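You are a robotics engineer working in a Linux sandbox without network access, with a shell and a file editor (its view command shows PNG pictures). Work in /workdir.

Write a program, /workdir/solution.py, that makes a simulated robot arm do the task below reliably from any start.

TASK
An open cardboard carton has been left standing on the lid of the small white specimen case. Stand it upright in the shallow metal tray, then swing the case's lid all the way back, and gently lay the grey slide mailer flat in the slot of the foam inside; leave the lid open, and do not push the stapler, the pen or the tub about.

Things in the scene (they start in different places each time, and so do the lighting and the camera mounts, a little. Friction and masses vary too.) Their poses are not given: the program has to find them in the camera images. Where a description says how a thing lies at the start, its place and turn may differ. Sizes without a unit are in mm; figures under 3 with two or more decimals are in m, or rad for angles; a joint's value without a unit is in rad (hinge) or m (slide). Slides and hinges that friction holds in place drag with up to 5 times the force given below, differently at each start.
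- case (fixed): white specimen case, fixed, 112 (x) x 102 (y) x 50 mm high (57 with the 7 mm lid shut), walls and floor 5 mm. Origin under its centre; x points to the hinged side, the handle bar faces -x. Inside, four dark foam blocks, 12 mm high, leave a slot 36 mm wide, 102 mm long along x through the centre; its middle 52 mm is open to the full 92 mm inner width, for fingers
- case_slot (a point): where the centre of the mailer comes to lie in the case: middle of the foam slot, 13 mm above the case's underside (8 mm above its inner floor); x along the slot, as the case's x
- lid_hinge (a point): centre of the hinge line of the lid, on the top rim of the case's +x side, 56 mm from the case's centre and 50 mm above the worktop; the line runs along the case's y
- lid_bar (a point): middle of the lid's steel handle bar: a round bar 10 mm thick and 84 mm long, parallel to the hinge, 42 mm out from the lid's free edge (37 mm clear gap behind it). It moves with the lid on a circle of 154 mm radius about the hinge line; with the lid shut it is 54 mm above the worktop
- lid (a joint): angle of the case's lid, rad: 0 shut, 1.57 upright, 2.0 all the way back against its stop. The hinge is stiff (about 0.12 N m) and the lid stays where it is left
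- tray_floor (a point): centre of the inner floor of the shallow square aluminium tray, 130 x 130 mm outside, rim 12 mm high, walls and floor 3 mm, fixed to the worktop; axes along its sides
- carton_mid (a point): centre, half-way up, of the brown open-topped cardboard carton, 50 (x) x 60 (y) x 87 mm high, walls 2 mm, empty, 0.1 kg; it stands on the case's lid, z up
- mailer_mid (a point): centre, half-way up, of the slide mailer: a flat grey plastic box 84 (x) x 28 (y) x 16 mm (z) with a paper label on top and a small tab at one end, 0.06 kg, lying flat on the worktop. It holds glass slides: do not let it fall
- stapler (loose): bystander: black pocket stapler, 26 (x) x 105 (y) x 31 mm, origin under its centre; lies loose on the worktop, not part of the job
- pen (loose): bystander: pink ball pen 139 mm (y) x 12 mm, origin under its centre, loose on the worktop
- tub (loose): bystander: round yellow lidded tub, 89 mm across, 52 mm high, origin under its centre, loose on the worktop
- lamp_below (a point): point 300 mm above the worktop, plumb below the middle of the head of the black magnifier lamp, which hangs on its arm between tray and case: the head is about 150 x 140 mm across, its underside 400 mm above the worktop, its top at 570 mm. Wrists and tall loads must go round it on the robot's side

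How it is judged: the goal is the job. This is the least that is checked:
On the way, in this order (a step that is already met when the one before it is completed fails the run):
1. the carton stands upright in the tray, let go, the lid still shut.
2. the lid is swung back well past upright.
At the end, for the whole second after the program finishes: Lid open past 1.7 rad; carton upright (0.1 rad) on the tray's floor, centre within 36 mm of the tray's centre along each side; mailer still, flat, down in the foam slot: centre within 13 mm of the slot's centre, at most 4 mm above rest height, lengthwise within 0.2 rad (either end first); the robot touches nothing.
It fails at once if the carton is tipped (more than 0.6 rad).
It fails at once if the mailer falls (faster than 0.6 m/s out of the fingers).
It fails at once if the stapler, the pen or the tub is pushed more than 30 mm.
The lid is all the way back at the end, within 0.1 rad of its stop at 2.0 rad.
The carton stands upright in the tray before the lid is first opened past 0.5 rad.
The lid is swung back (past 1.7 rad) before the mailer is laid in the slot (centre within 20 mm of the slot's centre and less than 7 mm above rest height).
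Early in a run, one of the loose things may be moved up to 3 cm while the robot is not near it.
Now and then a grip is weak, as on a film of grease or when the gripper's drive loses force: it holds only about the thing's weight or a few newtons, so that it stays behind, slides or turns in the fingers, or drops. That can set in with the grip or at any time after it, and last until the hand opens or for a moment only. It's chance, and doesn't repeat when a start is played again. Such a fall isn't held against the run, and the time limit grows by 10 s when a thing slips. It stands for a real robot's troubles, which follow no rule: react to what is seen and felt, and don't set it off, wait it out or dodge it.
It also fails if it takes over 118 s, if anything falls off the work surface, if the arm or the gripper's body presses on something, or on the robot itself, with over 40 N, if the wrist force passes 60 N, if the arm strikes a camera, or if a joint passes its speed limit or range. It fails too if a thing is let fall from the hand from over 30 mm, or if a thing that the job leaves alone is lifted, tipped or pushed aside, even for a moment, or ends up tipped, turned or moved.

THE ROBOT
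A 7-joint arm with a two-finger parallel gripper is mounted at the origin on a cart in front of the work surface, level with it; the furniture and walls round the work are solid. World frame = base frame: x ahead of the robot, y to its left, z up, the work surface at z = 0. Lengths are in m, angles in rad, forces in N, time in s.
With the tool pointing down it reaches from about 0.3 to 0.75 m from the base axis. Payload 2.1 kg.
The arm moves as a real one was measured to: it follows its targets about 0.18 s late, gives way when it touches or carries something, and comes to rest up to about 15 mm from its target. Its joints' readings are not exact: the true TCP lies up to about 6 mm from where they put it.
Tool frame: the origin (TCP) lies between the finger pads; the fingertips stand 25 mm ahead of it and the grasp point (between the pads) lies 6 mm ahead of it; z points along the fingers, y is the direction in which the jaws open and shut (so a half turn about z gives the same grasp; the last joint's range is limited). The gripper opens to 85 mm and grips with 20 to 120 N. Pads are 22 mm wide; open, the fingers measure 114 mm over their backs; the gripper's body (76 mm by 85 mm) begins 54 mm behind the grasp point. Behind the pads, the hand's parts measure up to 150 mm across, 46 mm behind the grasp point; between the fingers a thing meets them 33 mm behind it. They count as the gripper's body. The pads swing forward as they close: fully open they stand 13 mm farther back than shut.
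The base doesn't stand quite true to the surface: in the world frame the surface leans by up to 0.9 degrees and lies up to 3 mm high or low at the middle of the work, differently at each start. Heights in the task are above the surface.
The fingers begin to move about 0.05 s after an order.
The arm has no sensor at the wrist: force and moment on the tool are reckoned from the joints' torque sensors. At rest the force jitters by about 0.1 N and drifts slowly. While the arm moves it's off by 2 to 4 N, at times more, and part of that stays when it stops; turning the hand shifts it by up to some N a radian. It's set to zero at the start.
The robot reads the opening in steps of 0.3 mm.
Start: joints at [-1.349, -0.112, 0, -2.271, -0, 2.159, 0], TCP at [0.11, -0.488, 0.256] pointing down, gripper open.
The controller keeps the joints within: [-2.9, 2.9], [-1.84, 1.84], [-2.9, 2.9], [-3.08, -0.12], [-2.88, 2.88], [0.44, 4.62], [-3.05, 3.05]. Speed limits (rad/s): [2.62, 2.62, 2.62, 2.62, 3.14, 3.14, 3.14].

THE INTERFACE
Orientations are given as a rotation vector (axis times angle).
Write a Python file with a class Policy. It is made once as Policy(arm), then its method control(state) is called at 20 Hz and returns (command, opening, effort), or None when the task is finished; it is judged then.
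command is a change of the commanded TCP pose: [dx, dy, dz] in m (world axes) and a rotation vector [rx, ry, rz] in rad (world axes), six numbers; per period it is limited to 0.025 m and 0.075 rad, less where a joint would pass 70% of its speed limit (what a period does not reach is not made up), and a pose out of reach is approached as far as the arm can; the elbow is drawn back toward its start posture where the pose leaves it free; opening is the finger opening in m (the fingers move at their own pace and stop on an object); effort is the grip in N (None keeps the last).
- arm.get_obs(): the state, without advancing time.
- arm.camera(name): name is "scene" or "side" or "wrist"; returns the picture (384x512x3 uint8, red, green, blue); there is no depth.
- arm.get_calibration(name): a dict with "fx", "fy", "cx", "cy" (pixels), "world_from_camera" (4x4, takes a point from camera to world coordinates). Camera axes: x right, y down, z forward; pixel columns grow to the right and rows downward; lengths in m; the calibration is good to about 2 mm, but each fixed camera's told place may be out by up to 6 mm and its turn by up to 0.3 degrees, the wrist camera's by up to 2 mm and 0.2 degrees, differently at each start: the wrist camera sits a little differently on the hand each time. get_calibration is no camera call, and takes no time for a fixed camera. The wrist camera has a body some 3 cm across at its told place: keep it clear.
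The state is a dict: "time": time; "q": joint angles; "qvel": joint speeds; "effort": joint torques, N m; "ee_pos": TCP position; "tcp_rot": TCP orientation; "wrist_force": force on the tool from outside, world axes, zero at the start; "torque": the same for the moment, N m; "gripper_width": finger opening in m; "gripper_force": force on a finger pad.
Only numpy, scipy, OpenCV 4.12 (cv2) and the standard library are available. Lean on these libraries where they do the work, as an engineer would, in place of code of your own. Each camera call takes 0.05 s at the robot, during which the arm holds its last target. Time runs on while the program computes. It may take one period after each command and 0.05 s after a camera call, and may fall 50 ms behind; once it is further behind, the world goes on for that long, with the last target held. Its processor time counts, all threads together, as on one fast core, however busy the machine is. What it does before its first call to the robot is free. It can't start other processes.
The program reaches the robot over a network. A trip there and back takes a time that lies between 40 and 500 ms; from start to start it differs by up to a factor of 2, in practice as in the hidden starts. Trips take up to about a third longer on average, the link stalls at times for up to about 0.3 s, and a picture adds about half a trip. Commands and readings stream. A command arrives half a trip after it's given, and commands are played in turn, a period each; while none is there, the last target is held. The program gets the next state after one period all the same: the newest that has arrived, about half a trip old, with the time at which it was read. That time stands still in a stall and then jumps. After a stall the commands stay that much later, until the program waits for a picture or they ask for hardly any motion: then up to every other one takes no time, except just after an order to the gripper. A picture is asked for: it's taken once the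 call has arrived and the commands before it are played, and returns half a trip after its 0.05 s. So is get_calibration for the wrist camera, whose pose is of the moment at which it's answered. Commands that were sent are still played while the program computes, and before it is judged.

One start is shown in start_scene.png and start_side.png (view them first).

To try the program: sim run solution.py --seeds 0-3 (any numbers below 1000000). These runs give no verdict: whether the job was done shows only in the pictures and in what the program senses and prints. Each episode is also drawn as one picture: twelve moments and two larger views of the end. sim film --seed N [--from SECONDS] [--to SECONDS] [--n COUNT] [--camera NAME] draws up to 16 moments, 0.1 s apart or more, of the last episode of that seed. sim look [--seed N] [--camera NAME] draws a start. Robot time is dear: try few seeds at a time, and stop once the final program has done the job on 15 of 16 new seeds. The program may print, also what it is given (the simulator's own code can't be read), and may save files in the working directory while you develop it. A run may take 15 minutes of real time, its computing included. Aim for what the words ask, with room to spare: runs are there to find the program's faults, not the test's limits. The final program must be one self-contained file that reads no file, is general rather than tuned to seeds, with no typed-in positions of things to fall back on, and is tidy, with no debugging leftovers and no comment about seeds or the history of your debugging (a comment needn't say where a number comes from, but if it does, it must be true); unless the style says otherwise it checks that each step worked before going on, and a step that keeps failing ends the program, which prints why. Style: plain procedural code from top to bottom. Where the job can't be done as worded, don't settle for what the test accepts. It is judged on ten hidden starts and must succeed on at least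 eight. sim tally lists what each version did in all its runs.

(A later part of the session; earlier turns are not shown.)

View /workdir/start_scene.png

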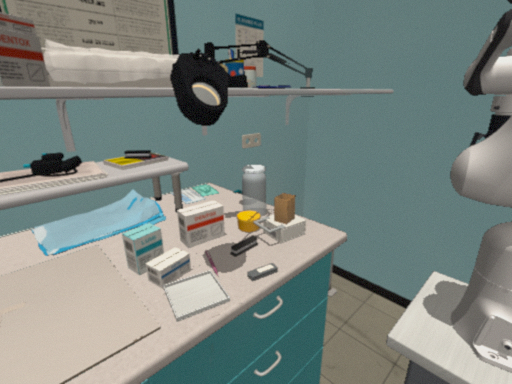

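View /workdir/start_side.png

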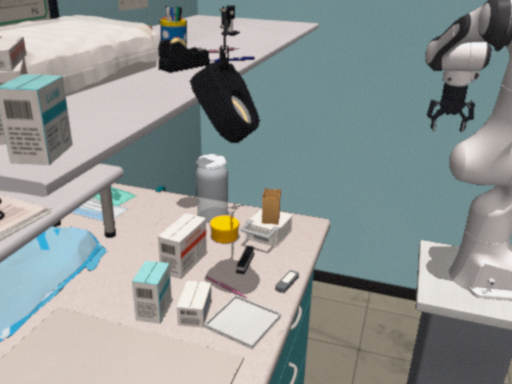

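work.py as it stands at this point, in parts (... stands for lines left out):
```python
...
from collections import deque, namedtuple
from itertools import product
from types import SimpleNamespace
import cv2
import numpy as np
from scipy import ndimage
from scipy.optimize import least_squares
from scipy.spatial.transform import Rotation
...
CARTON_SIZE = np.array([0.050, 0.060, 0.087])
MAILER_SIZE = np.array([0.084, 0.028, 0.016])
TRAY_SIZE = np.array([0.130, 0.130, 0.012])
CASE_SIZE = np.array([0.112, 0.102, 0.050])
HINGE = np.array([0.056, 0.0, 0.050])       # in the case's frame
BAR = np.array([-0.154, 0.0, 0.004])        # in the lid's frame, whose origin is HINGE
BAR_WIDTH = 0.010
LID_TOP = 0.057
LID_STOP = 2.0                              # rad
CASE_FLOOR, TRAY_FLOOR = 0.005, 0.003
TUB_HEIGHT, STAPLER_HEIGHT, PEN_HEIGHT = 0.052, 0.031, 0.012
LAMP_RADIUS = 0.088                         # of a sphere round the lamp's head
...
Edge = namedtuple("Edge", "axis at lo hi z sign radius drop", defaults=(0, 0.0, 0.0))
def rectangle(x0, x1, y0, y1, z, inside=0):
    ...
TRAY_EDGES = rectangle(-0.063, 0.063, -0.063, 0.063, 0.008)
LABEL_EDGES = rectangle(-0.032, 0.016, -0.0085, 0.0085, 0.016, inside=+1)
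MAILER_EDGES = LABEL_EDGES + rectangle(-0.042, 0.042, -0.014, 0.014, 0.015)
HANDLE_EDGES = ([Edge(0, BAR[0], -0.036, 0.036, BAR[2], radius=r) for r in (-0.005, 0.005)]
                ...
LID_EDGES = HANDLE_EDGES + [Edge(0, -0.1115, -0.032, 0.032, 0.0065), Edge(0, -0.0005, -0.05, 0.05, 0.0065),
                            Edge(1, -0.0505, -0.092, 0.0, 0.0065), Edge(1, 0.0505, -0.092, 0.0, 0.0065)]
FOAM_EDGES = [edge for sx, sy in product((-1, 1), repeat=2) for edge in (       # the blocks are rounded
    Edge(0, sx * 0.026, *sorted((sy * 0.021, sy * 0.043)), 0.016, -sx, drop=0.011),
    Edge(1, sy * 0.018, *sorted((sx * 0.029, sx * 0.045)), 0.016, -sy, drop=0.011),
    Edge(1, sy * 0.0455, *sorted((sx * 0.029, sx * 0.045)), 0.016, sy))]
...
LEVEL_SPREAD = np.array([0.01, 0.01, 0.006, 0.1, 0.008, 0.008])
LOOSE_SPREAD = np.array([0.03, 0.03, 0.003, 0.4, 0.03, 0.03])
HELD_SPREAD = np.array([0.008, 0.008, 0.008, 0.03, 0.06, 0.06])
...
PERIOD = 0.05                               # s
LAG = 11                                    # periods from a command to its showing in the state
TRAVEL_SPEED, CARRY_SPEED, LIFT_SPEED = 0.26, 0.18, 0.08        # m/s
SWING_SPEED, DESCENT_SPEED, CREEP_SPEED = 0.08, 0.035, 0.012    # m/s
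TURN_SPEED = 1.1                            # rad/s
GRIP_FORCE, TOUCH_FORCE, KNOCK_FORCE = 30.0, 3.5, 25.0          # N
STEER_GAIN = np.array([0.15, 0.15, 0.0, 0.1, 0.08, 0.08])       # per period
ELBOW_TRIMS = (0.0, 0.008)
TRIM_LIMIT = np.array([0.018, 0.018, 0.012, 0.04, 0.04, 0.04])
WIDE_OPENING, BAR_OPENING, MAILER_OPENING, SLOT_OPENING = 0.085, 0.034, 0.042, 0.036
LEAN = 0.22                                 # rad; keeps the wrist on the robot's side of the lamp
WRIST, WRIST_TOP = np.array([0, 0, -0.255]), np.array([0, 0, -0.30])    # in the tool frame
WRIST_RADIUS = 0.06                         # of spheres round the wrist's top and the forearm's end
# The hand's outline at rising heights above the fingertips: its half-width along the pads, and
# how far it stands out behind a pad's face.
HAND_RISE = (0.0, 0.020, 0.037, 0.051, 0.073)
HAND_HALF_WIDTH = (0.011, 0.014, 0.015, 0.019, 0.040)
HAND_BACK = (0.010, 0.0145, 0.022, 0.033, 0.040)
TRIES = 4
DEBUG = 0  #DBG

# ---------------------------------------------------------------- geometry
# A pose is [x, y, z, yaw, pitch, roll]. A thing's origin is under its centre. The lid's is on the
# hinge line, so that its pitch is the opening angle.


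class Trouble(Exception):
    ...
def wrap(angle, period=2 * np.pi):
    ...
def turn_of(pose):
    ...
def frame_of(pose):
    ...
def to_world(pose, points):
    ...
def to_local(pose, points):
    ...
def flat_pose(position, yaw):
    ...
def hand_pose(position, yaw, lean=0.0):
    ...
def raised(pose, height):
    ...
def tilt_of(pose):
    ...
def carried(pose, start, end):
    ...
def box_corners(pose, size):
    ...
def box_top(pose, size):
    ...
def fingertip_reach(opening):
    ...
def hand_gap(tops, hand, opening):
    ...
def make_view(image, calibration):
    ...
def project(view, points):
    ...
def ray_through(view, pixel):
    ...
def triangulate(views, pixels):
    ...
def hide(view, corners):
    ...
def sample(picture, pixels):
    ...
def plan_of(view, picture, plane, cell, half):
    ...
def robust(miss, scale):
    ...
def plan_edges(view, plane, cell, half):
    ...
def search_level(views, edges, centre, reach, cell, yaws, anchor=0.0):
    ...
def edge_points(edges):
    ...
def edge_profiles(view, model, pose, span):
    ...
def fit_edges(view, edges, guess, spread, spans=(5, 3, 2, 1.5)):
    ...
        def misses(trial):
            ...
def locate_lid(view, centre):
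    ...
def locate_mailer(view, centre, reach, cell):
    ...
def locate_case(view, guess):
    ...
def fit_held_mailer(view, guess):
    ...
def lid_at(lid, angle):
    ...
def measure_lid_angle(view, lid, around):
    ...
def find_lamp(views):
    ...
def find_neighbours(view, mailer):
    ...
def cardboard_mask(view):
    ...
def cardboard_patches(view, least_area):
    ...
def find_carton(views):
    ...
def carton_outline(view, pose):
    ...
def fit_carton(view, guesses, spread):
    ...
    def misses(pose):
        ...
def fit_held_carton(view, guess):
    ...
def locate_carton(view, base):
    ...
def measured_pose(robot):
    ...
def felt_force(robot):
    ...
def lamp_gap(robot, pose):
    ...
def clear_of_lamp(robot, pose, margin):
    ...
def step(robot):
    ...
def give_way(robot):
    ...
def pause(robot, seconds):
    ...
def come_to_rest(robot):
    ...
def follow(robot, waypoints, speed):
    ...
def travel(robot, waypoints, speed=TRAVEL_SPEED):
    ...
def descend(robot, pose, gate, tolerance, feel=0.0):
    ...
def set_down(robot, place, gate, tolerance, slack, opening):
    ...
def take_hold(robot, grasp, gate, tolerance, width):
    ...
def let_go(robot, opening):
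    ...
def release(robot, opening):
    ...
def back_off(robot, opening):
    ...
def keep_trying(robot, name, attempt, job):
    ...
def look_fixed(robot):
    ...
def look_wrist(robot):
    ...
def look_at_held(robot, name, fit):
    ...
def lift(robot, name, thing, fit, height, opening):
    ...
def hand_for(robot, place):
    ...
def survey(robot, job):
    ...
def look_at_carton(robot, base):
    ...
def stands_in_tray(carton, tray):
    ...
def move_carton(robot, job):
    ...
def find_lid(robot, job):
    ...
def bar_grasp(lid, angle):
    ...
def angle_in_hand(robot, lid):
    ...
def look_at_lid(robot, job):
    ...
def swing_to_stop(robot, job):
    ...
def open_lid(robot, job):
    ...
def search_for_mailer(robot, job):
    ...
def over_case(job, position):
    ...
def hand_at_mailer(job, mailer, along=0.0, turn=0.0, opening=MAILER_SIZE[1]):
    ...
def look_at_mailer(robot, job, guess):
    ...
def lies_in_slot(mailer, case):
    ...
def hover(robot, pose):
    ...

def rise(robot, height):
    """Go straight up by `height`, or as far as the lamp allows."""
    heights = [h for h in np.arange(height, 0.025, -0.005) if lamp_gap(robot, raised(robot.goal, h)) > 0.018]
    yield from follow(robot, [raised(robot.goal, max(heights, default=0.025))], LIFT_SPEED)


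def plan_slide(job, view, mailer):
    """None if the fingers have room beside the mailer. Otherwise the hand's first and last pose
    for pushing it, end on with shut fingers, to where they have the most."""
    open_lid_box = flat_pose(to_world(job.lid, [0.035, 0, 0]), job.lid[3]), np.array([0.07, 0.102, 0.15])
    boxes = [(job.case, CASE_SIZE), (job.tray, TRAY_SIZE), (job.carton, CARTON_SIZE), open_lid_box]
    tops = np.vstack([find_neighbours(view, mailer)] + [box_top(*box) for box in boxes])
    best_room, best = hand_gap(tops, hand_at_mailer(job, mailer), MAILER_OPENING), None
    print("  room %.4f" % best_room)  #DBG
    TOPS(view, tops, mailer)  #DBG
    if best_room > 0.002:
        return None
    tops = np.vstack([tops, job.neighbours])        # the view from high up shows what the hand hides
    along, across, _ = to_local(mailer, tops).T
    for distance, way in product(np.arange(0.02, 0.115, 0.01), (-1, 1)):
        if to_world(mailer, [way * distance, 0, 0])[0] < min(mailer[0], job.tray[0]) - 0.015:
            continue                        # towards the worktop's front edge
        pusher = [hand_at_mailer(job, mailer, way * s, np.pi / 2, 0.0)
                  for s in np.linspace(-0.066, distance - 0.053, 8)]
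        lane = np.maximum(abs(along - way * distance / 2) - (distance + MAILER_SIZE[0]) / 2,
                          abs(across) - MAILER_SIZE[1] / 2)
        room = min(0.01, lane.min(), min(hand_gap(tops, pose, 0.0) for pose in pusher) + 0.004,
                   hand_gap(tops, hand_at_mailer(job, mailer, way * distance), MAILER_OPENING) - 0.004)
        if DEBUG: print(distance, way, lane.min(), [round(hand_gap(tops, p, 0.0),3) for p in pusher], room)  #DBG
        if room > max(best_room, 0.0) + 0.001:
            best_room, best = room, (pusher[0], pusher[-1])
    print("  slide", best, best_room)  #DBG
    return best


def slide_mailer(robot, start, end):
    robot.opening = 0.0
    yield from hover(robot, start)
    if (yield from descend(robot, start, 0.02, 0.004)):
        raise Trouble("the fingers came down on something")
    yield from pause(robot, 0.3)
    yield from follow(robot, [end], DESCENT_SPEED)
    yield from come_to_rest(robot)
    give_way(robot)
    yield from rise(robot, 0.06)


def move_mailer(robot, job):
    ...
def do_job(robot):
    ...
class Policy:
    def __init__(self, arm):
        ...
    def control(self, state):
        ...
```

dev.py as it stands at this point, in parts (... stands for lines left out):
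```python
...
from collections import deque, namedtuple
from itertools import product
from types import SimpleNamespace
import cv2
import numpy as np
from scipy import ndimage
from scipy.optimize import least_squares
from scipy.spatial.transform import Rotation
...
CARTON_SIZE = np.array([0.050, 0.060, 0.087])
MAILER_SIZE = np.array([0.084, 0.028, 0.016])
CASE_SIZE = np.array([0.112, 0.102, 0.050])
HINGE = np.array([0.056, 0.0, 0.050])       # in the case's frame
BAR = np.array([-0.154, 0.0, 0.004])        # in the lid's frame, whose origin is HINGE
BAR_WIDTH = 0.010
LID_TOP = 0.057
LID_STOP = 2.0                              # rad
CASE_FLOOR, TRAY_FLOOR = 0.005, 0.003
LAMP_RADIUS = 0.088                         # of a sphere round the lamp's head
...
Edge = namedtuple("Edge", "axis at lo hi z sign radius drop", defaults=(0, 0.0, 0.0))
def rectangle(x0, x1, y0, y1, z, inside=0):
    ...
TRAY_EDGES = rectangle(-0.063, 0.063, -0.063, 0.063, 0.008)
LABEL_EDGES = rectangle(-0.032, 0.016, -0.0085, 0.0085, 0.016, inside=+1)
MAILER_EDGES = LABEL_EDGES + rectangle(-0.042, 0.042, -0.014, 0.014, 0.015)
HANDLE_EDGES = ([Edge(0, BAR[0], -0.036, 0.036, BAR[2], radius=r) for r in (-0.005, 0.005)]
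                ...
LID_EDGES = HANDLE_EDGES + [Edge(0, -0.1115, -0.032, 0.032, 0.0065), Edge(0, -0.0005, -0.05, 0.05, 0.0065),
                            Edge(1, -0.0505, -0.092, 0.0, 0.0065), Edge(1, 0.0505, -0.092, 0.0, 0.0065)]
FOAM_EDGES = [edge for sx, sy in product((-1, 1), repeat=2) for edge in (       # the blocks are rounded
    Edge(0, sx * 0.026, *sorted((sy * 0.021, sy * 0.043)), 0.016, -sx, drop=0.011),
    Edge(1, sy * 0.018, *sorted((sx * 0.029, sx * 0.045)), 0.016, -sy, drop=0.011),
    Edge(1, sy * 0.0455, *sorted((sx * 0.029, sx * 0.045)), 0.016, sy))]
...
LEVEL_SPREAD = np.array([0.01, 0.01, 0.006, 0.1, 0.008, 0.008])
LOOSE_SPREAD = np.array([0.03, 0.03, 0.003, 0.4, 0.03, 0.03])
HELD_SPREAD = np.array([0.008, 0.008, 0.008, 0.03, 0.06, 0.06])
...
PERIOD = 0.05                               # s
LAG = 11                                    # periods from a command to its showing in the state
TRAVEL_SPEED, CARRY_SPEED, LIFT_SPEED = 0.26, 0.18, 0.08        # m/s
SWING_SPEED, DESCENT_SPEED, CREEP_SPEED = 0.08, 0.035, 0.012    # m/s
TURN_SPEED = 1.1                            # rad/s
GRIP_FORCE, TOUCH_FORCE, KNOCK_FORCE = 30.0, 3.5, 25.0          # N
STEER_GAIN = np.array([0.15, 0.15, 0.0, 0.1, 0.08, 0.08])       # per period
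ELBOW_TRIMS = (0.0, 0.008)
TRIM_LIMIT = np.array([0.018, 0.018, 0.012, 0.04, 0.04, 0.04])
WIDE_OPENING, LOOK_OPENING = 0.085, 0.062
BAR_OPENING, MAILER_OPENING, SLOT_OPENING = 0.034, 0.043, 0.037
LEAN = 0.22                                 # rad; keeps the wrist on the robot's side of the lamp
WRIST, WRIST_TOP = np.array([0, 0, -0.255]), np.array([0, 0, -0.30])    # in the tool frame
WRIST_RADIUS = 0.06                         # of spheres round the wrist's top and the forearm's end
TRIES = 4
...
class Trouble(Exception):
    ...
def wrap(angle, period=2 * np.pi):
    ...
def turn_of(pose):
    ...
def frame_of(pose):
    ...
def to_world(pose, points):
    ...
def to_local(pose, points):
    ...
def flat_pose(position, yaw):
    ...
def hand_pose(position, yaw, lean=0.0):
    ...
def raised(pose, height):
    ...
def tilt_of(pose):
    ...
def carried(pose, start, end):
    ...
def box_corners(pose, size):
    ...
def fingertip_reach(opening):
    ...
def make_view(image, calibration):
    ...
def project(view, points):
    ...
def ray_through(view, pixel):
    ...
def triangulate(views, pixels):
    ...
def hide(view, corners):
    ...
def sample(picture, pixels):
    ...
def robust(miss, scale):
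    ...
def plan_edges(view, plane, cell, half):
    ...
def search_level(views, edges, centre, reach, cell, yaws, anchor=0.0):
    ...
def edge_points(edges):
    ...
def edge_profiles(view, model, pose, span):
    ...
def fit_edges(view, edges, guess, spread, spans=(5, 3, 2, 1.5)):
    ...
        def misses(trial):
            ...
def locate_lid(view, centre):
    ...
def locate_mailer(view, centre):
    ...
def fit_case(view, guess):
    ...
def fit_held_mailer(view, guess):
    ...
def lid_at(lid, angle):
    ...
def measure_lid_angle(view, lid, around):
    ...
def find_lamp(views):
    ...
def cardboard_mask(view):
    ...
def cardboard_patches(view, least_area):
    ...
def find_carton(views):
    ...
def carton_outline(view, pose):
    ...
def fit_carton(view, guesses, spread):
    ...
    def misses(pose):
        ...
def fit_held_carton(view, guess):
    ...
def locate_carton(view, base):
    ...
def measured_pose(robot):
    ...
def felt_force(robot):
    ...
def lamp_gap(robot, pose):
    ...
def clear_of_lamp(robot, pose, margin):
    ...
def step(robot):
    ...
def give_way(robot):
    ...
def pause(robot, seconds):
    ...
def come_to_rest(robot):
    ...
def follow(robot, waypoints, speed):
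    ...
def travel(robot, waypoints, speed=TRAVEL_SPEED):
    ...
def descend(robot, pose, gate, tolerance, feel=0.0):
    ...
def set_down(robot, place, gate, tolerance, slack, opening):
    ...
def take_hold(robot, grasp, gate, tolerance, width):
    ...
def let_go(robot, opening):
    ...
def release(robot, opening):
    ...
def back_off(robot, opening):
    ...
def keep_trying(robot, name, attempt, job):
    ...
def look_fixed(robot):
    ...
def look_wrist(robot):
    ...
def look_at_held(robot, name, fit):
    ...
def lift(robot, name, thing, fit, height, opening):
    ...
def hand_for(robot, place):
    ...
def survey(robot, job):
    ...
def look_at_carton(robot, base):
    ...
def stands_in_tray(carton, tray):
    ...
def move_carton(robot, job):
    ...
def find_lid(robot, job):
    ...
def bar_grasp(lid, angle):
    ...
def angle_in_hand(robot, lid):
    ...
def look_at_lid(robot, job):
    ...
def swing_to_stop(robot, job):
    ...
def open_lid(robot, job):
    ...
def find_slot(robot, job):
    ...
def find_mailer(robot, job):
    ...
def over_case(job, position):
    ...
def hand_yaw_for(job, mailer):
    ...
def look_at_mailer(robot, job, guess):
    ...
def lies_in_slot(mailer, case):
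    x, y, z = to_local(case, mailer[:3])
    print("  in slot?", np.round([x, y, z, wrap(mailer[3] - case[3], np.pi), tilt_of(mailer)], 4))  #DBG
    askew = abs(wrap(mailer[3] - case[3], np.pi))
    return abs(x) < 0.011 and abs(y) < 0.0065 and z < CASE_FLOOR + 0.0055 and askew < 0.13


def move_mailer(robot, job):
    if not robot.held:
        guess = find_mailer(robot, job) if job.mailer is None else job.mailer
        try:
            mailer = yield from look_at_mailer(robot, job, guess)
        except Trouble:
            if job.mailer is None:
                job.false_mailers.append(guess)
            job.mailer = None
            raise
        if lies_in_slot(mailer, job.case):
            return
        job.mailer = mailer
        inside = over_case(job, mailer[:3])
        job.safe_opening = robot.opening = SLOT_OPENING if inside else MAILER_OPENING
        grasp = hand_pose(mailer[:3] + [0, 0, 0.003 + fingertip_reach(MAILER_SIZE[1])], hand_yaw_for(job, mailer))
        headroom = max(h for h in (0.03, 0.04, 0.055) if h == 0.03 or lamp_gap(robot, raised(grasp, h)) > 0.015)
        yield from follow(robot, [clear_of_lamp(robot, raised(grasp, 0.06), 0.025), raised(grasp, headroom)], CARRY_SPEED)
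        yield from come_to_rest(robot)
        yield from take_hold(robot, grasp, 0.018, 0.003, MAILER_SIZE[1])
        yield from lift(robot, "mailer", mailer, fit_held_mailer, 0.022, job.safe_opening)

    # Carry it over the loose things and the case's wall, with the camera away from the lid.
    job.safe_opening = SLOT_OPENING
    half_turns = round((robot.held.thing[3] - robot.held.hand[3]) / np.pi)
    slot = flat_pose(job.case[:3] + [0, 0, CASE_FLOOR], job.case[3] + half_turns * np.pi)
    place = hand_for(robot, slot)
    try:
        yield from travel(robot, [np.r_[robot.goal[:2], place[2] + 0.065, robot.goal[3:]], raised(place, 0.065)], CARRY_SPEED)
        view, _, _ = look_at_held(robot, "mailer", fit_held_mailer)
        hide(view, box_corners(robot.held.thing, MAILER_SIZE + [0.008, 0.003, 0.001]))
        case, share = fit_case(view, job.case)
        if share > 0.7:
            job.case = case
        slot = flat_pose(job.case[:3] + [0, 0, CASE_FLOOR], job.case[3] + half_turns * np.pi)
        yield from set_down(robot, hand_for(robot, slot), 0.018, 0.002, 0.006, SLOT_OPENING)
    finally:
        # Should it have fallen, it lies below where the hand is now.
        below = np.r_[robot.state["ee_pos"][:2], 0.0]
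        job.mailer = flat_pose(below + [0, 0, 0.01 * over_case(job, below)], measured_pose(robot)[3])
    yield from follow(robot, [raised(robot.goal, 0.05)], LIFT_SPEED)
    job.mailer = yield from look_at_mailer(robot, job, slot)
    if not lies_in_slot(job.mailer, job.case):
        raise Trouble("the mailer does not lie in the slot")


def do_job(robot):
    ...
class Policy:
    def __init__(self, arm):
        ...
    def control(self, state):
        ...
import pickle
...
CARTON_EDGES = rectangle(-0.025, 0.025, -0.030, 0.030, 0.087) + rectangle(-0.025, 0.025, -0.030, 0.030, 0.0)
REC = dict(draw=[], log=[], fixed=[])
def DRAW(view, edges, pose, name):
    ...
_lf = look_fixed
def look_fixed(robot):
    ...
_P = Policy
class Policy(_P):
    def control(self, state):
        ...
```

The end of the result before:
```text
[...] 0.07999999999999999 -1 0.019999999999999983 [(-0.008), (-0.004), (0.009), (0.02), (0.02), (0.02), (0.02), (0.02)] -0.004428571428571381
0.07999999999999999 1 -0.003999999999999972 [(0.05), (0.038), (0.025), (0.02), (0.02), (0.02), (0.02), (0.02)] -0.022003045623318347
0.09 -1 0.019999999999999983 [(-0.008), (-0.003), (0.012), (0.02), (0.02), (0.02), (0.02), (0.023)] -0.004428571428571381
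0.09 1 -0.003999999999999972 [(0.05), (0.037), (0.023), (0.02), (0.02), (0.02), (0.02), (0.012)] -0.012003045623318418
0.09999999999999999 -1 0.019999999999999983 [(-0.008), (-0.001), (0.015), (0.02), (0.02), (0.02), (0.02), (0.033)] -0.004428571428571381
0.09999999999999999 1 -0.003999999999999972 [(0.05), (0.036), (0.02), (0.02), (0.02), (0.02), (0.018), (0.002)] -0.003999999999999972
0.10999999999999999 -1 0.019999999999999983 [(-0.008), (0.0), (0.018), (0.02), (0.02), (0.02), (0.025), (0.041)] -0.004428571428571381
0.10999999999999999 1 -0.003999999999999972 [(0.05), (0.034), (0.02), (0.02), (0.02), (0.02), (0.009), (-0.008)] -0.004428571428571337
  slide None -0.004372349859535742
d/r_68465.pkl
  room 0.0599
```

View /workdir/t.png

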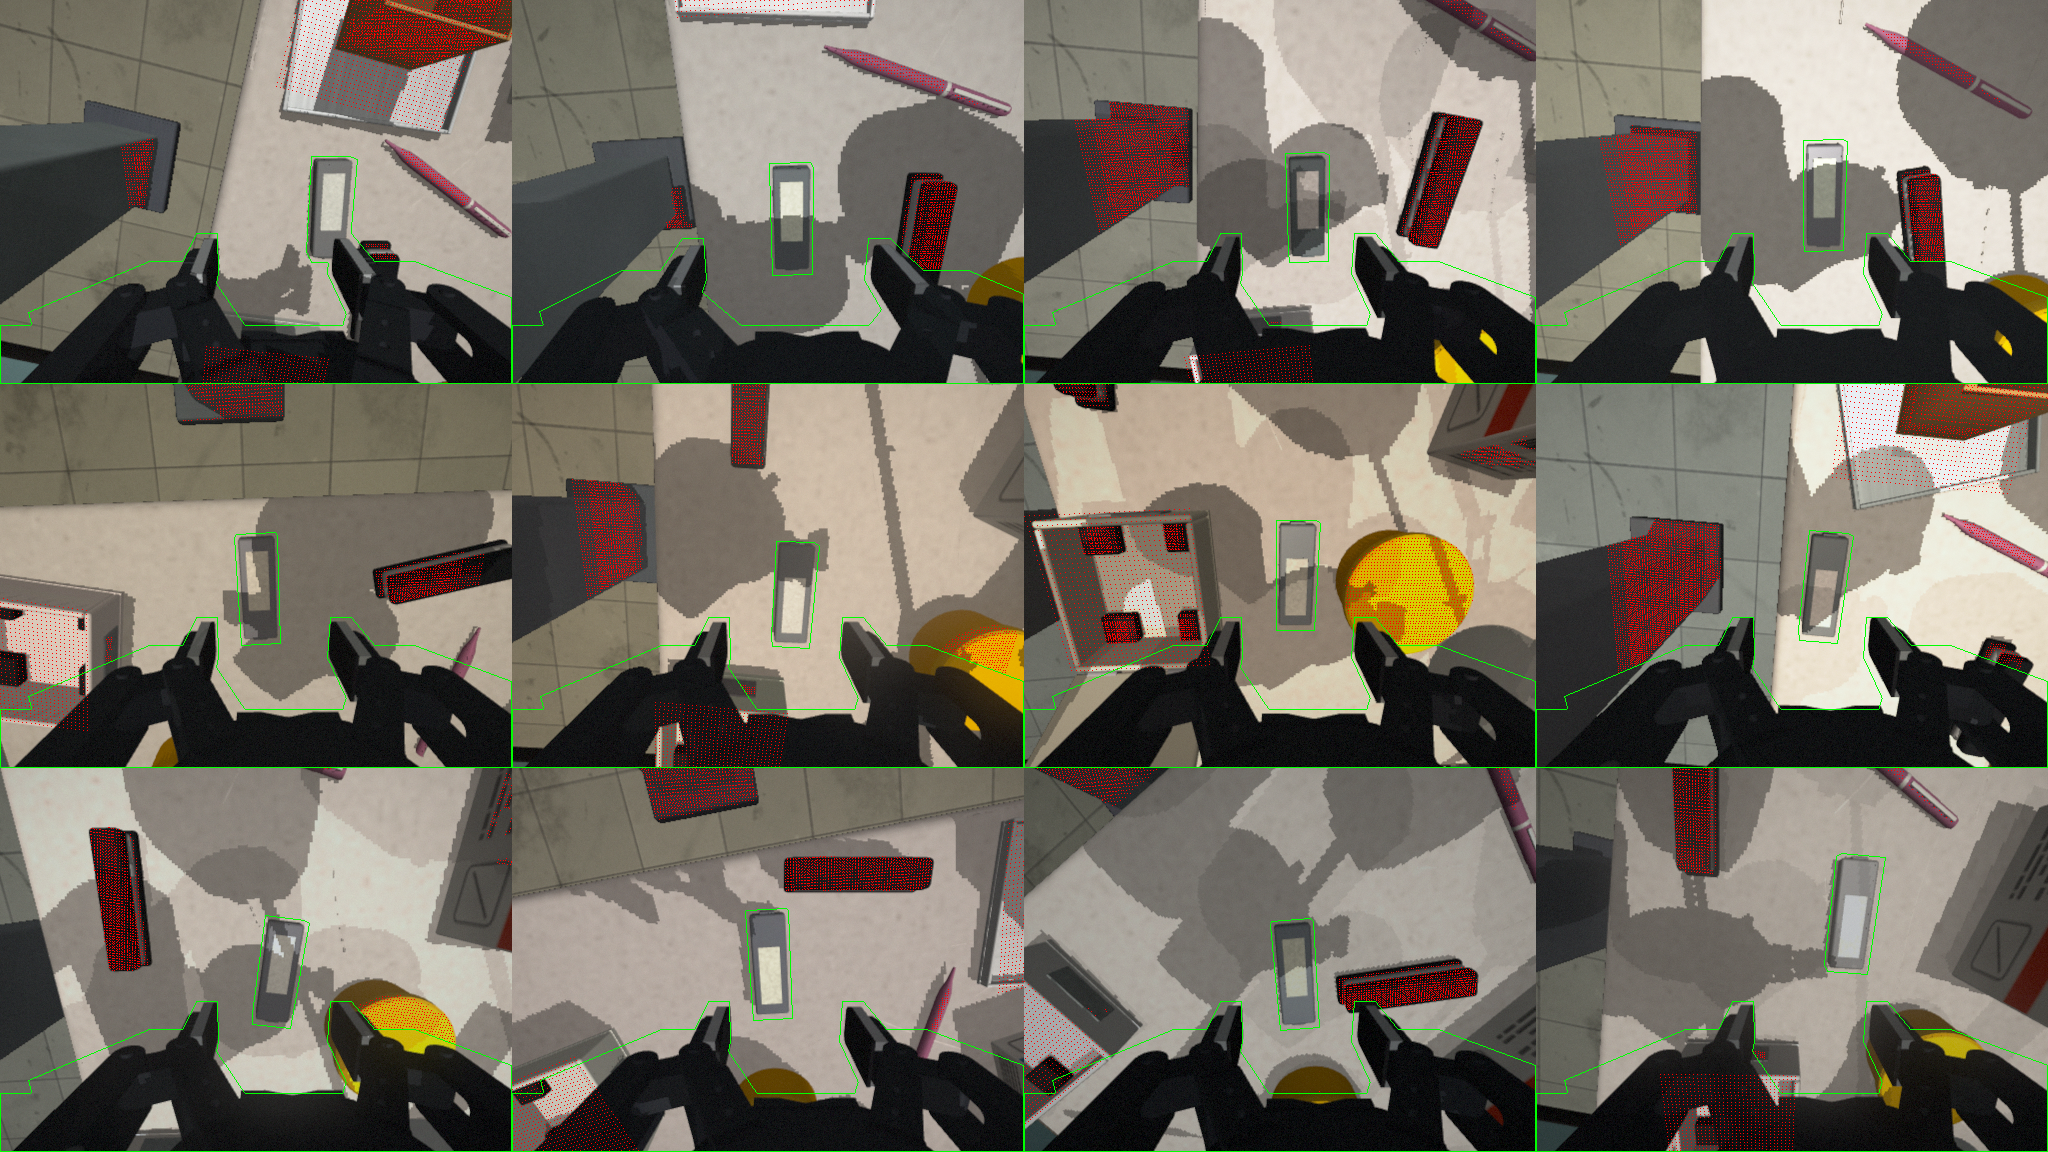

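```bash
cd /workdir; python3 - <<'E'
s=open('work.py').read()
def rep(a,b):
    global s
    assert s.count(a)==1,(s.count(a),a)
    s=s.replace(a,b)
def between(a,b,new):
    global s
    i=s.index(a); j=s.index(b,i); s=s[:i]+new+s[j:]
rep("DEBUG = 0  #DBG\n","")
between("def plan_slide(","def slide_mailer(",'''def tops_around(job, view, mailer):
    """Points on the tops of everything that the hand must miss near the mailer."""
    open_lid_box = flat_pose(to_world(job.lid, [0.035, 0, 0]), job.lid[3]), np.array([0.07, 0.102, 0.15])
    boxes = [(job.case, CASE_SIZE), (job.tray, TRAY_SIZE), (job.carton, CARTON_SIZE), open_lid_box]
    return np.vstack([find_neighbours(view, mailer)] + [box_top(*box) for box in boxes])


def plan_grasp(job, tops, mailer):
    """The hand's pose and opening for the mailer, and the room that leaves beside the fingers.
    The grasp goes narrow or a little off the middle only where neighbours make it necessary."""
    choices = []
    for along, opening in product((0.0, 0.007, -0.007), (MAILER_OPENING, SLOT_OPENING)):
        grasp = hand_at_mailer(job, mailer, along)
        choices.append((grasp, opening, hand_gap(tops, grasp, opening)))
    return max(choices, key=lambda choice: min(choice[2], 0.005))


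def plan_slide(job, tops, mailer):
    """The hand's first and last pose for pushing the mailer, end on with shut fingers, to where
    it can be grasped; None if there is no clear way."""
    along, across, _ = to_local(mailer, tops).T
    best_room, best = 0.0, None
    for distance, way in product(np.arange(0.02, 0.115, 0.01), (-1, 1)):
        if to_world(mailer, [way * distance, 0, 0])[0] < min(mailer[0], job.tray[0]) - 0.015:
            continue                        # towards the worktop's front edge
        pusher = [hand_at_mailer(job, mailer, way * s, np.pi / 2, 0.0)
                  for s in np.linspace(-0.066, distance - 0.053, 8)]
        lane = np.maximum(abs(along - way * distance / 2) - (distance + MAILER_SIZE[0]) / 2,
                          abs(across) - MAILER_SIZE[1] / 2)
        room = min(0.01, lane.min(), min(hand_gap(tops, pose, 0.0) for pose in pusher) + 0.004,
                   hand_gap(tops, hand_at_mailer(job, mailer, way * distance), MAILER_OPENING) - 0.004)
        if room > best_room + 0.001:
            best_room, best = room, (pusher[0], pusher[-1])
    print("  slide", best, best_room)  #DBG
    return best


''')
between("def move_mailer(","    # Carry it over the loose things",'''def pick_up_mailer(robot, job, view, mailer):
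    if over_case(job, mailer[:3]):
        grasp, opening = hand_at_mailer(job, mailer), SLOT_OPENING
    else:
        tops = tops_around(job, view, mailer)
        grasp, opening, room = plan_grasp(job, tops, mailer)
        print("  room %.4f %.3f" % (room, opening))  #DBG
        TOPS(view, tops, mailer)  #DBG
        slide = plan_slide(job, np.vstack([tops, job.neighbours]), mailer) if room < 0.001 else None
        if slide:
            print("The mailer is hemmed in; sliding it clear.")
            job.safe_opening = 0.0
            yield from slide_mailer(robot, *slide)
            view, mailer = yield from look_at_mailer(robot, job, mailer + slide[1] - slide[0])
            grasp, opening, room = plan_grasp(job, tops_around(job, view, mailer), mailer)
            print("  room %.4f %.3f" % (room, opening))  #DBG
    job.mailer = mailer
    job.safe_opening = robot.opening = opening
    yield from hover(robot, grasp)
    yield from take_hold(robot, grasp, 0.018, 0.003 if opening == MAILER_OPENING else 0.002, MAILER_SIZE[1])
    yield from lift(robot, "mailer", mailer, fit_held_mailer, 0.022, opening)


def move_mailer(robot, job):
    if not robot.held:
        job.safe_opening = WIDE_OPENING
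        guess = (yield from search_for_mailer(robot, job)) if job.mailer is None else job.mailer
        job.mailer = None
        view, mailer = yield from look_at_mailer(robot, job, guess)
        if lies_in_slot(mailer, job.case):
            return
        yield from pick_up_mailer(robot, job, view, mailer)

''')
open('work.py','w').write(s)
E
cat work.py devtail.py > dev.py; (sim run dev.py --seeds 8 & sim run dev.py --seeds 12-14; wait) > run.log 2>&1; grep -v -e descend -e 'at grasp' -e survey run.log
```

```text
seed 8: ran (81.96 s, 1.25 s of it while the program computed)
  peaks (forces smoothed over 0.04 s; joint_speed as a share of its limit): {'wrist_N': 14.3, 'joint_speed': 0.36}
  printed:
      carton [ 0.5126  0.0549  0.0587  0.3529  0.002  -0.0035] 0.99
      grip 11.8 0.0599 9
    12 s, moving the carton, try 1: the grip is weak
      carton [ 0.5131  0.0545  0.0581  0.3567  0.001  -0.0034] 0.99
      grip 22.3 0.0596 33
      held [-0.0008 -0.0006  0.0005 -0.0028  0.0002 -0.0018] 1.00 1
      held [ 0.0008 -0.     -0.0003  0.0008 -0.0077 -0.0003] 1.00 1
      touch 31.2 [-2.8 -2.  -0.9  3.   4.5 -1.8] [  2.1   5.    0.  -18.8  -4.4  13.1] waited 0.00
      carton [ 0.5145  0.3774  0.0037 -0.0259 -0.0087  0.0061] 1.00
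      lid [ 0.5086 -0.0082  0.0518  4.6679  0.0076  0.004 ] 0.90 0.90
      grip 41.7 0.0089 30
      swing 47.9 2.168 1.996
      lid angle 2.026 0.74, expected 2.00
      mailer [ 0.6324  0.0434  0.0028  1.4815 -0.0004  0.0001] 0.91 1.00
      mailer [ 0.6296  0.0409  0.0025  1.4787  0.     -0.0001] 0.92 1.00
      in slot? [ 0.0015  0.1187  0.0008 -0.0475  0.    ]
      room -0.0168 0.036
      slide None 0.0
    61 s, moving the mailer, try 1: the fingers did not get down to the grasp
      mailer [ 0.6307  0.0405  0.0018  1.4736 -0.0002 -0.0002] 0.91 1.00
      in slot? [ 0.0019  0.1198  0.0001 -0.0527  0.    ]
      room -0.0088 0.036
      slide None 0.0
      grip 69.6 0.0268 31
      held [ 0.      0.0007  0.0002  0.0034 -0.0004  0.0005] 1.00 2
      held [ 0.      0.0001  0.0002 -0.0023 -0.0014  0.0003] 0.92 2
      case [ 0.0004 -0.0013  0.0016 -0.0011 -0.0039 -0.0011] 0.87
      touch 77.2 [ 1.6  0.6  0.7 -1.2 -1.3 -0.2] [  2.3  -3.2   0.   27.6 -11.1  11. ] waited 0.20
      mailer [0.5119 0.0454 0.0082 1.523  0.0001 0.    ] 0.92 1.00
      in slot? [ 0.0011  0.0004  0.0049 -0.0022  0.    ]
    Done after 80 s.
    id 67010 min lamp gap 0.024
seed 8 drawn, picture: /workdir/pics/film_52_8.png
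1 run
seed 12: ran (112.88 s, 1.4 s of it while the program computed)
  peaks (forces smoothed over 0.04 s; joint_speed as a share of its limit): {'wrist_N': 12.98, 'joint_speed': 0.37}
  printed:
      carton [ 0.5901 -0.0517  0.0592  0.1479 -0.0229 -0.0155] 1.00
      grip 11.3 0.0599 18
      held [-0.0025  0.0004 -0.0158  0.0012  0.0032  0.0165] 1.00 1
    16 s, moving the carton, try 1: the carton shifted in the fingers
      carton [ 0.5905 -0.0513  0.0595  0.1463 -0.0248 -0.0157] 1.00
      grip 25.2 0.0596 33
      held [-0.0003 -0.0003  0.0011  0.0033 -0.002   0.0012] 1.00 1
      held [ 0.0002 -0.0001 -0.0004 -0.0037 -0.0023 -0.0005] 1.00 1
      touch 35.2 [-1.8 -1.7  0.6  4.2  2.7 -1. ] [  3.5   6.    0.  -12.4  -5.3  13.8] waited 0.00
      carton [ 0.5052  0.3978  0.0011 -0.0002 -0.0227 -0.0016] 1.00
      lid [ 0.593  -0.1029  0.0548  4.5889  0.0002  0.0153] 0.84 0.93
      grip 47.7 0.0089 30
      swing 53.6 2.149 1.981
      lid angle 2.011 0.69, expected 1.98
      mailer [ 0.5137  0.1005  0.0026  0.7471  0.0001 -0.0002] 0.90 1.00
      mailer [ 0.5142  0.1024  0.0028  0.7481 -0.0007 -0.    ] 0.91 1.00
      in slot? [-0.1381 -0.1035 -0.002  -0.6992  0.    ]
      room 0.0236 0.042
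      grip 67.8 0.0271 30
      held [ 0. -0.  0.  0.  0.  0.] 0.00 7
    The mailer is not seen where it should be in the hand.
    73 s, moving the mailer, try 1: the mailer shifted in the fingers
      mailer [0.516  0.1023 0.0038 0.7404 0.0001 0.    ] 0.91 1.00
      in slot? [-0.1381 -0.1017 -0.001  -0.7069  0.    ]
      room 0.0236 0.042
      grip 80.7 0.0271 31
      held [ 0. -0.  0.  0.  0.  0.] 0.00 7
    The mailer is not seen where it should be in the hand.
      touch 84.7 [-0.5 -0.2  0.  -0.1  0.7  0.4] [-0.9  0.1  0.  -0.1  7.   3.3] waited 0.00
    85 s, moving the mailer, try 2: the mailer shifted in the fingers
      mailer [ 0.5182  0.1018  0.0033  0.738  -0.0017 -0.0003] 0.91 1.00
      in slot? [-0.1379 -0.0995 -0.0015 -0.7093  0.    ]
      room 0.0236 0.042
      grip 93.6 0.0271 31
      held [0. 0. 0. 0. 0. 0.] 0.00 7
    The mailer is not seen where it should be in the hand.
      touch 97.5 [-0.5 -0.1  0.  -0.   0.7  0.4] [-0.9  0.1  0.   0.1  7.1  3.4] waited 0.00
    98 s, moving the mailer, try 3: the mailer shifted in the fingers
      mailer [ 0.5205  0.1011  0.0033  0.7411 -0.0017 -0.0004] 0.91 1.00
      in slot? [-0.1375 -0.0971 -0.0016 -0.7062  0.    ]
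      room 0.0296 0.042
      grip 106.5 0.0271 31
      held [ 0. -0.  0.  0.  0.  0.] 0.00 7
    The mailer is not seen where it should be in the hand.
      touch 110.3 [-0.2  0.   0.   0.1  1.6  0.9] [-0.5  0.3  0.   0.2  7.2  3.4] waited 0.00
    111 s, moving the mailer, try 4: the mailer shifted in the fingers
    Stopped: moving the mailer failed 4 times.
    id 66852 min lamp gap 0.026
seed 13: ran (64.93 s, 0.96 s of it while the program computed)
  peaks (forces smoothed over 0.04 s; joint_speed as a share of its limit): {'wrist_N': 11.2, 'joint_speed': 0.32}
  printed:
      carton [ 0.5638  0.067   0.0573  0.1242 -0.0024  0.0051] 1.00
      grip 10.8 0.0596 33
      held [-0.0017  0.0021  0.0007  0.0087 -0.0013 -0.0022] 1.00 1
      held [-0.0001 -0.0002  0.0002 -0.001   0.0034 -0.0013] 1.00 1
      touch 19.6 [-3.2 -1.8 -3.4  2.7  6.2  2.5] [  2.4   5.8   0.  -20.7  -7.1  14.3] waited 0.00
      carton [ 0.5208  0.4103  0.0044  0.0016 -0.0007  0.0126] 1.00
      lid [0.5754 0.007  0.0526 4.9476 0.0012 0.0026] 0.82 0.86
      grip 31.5 0.0089 30
      swing 37.7 2.168 2.019
      lid angle 2.029 0.60, expected 2.02
      mailer [0.6439 0.1561 0.0035 2.5112 0.0004 0.    ] 0.90 1.00
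      mailer [ 0.6425  0.1538  0.0029  2.5103 -0.     -0.0002] 0.90 0.98
      in slot? [-0.0711  0.0994  0.0003  0.7044  0.    ]
      room 0.0046 0.036
      grip 51.2 0.0271 31
      held [ 0.0003  0.0019 -0.0003  0.0066  0.0014  0.0004] 1.00 1
      held [ 0.     -0.0001 -0.0001 -0.0014  0.0005 -0.0003] 1.00 1
      case [ 0.0024 -0.0014  0.0012 -0.0008 -0.0037 -0.0008] 0.98
      touch 60.0 [ 0.6 -0.6  1.2  3.6 -5.  -3.2] [  1.1   1.    0.  -18.6   5.7  10.5] waited 0.00
      mailer [ 0.5662  0.0607  0.0085  1.8071 -0.0001  0.    ] 0.93 1.00
      in slot? [-0.0003  0.0016  0.0047  0.0018  0.    ]
    Done after 63 s.
    id 66617 min lamp gap 0.004
seed 14: ran (99.25 s, 1.34 s of it while the program computed)
  peaks (forces smoothed over 0.04 s; joint_speed as a share of its limit): {'wrist_N': 11.14, 'joint_speed': 0.37}
  printed:
      carton [ 0.6009 -0.03    0.0584  0.095  -0.0265 -0.0077] 1.00
      grip 11.0 0.0599 14
    11 s, moving the carton, try 1: the grip is weak
      carton [ 0.601  -0.0287  0.0584  0.0972 -0.0239 -0.0083] 1.00
      grip 20.3 0.0596 33
      held [ 0.0001  0.0011 -0.0013  0.0006 -0.0119  0.0027] 1.00 1
      held [-0.0004 -0.0004  0.0008 -0.002   0.0077 -0.0065] 1.00 1
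      touch 29.2 [-2.4 -1.4  1.6  3.3  5.5  0.8] [  3.2   5.5   0.  -19.1  -7.2  13. ] waited 0.00
      carton [ 0.5386  0.3774  0.0011 -0.0079 -0.0185 -0.0023] 1.00
      lid [ 0.5938 -0.0771  0.0524  4.746  -0.0037  0.0153] 0.86 0.97
      grip 40.4 0.0089 30
      swing 46.2 2.149 1.991
      lid angle 2.011 0.58, expected 1.99
      mailer [ 0.5042  0.2     0.002   1.6972  0.0001 -0.    ] 0.89 0.97
      mailer [ 0.5037  0.203   0.0022  1.7003 -0.0001 -0.0001] 0.94 1.00
      in slot? [-0.227  -0.0806 -0.0002  0.0959  0.    ]
      room 0.0556 0.042
      grip 59.8 0.0271 31
      held [0. 0. 0. 0. 0. 0.] 0.00 7
    The mailer is not seen where it should be in the hand.
      touch 63.5 [-1.  -0.4 -2.8  3.5  1.4 -0.5] [-1.8 -0.4  0.   8.6  4.1  5.7] waited 0.00
    64 s, moving the mailer, try 1: the mailer shifted in the fingers
      mailer [ 0.5086  0.2038  0.0024  1.6953  0.     -0.    ] 0.93 1.00
      in slot? [-0.2276 -0.0757 -0.      0.0909  0.    ]
      room 0.0516 0.042
      grip 72.2 0.0275 12
    72 s, moving the mailer, try 2: the grip is weak
      mailer [0.5116 0.2041 0.0023 1.6884 0.     0.    ] 0.93 1.00
      in slot? [-0.2278 -0.0727 -0.0002  0.084   0.    ]
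      room 0.0556 0.042
      grip 80.8 0.0271 31
      held [ 0. -0.  0. -0.  0.  0.] 0.00 7
    The mailer is not seen where it should be in the hand.
      touch 84.5 [-0.9 -0.3  0.   0.1  0.1  0.5] [-1.5 -0.2  0.   0.5  2.6  6.9] waited 0.00
    85 s, moving the mailer, try 3: the mailer shifted in the fingers
      mailer [ 0.5162  0.2054  0.0032  1.687  -0.     -0.0001] 0.93 1.00
      in slot? [-0.2289 -0.068   0.0007  0.0825  0.    ]
      room 0.0576 0.042
      grip 93.1 0.0271 31
      held [0. 0. 0. 0. 0. 0.] 0.00 7
    The mailer is not seen where it should be in the hand.
      touch 96.9 [-0.7 -0.3  0.   0.3  0.2  1. ] [-1.4 -0.3  0.   1.   2.4  7.1] waited 0.00
    97 s, moving the mailer, try 4: the mailer shifted in the fingers
    Stopped: moving the mailer failed 4 times.
    id 66812 min lamp gap 0.018
seed 12 drawn, picture: /workdir/pics/film_55_12.png
seed 13 drawn, picture: /workdir/pics/film_55_13.png
seed 14 drawn, picture: /workdir/pics/film_55_14.png
3 run
```

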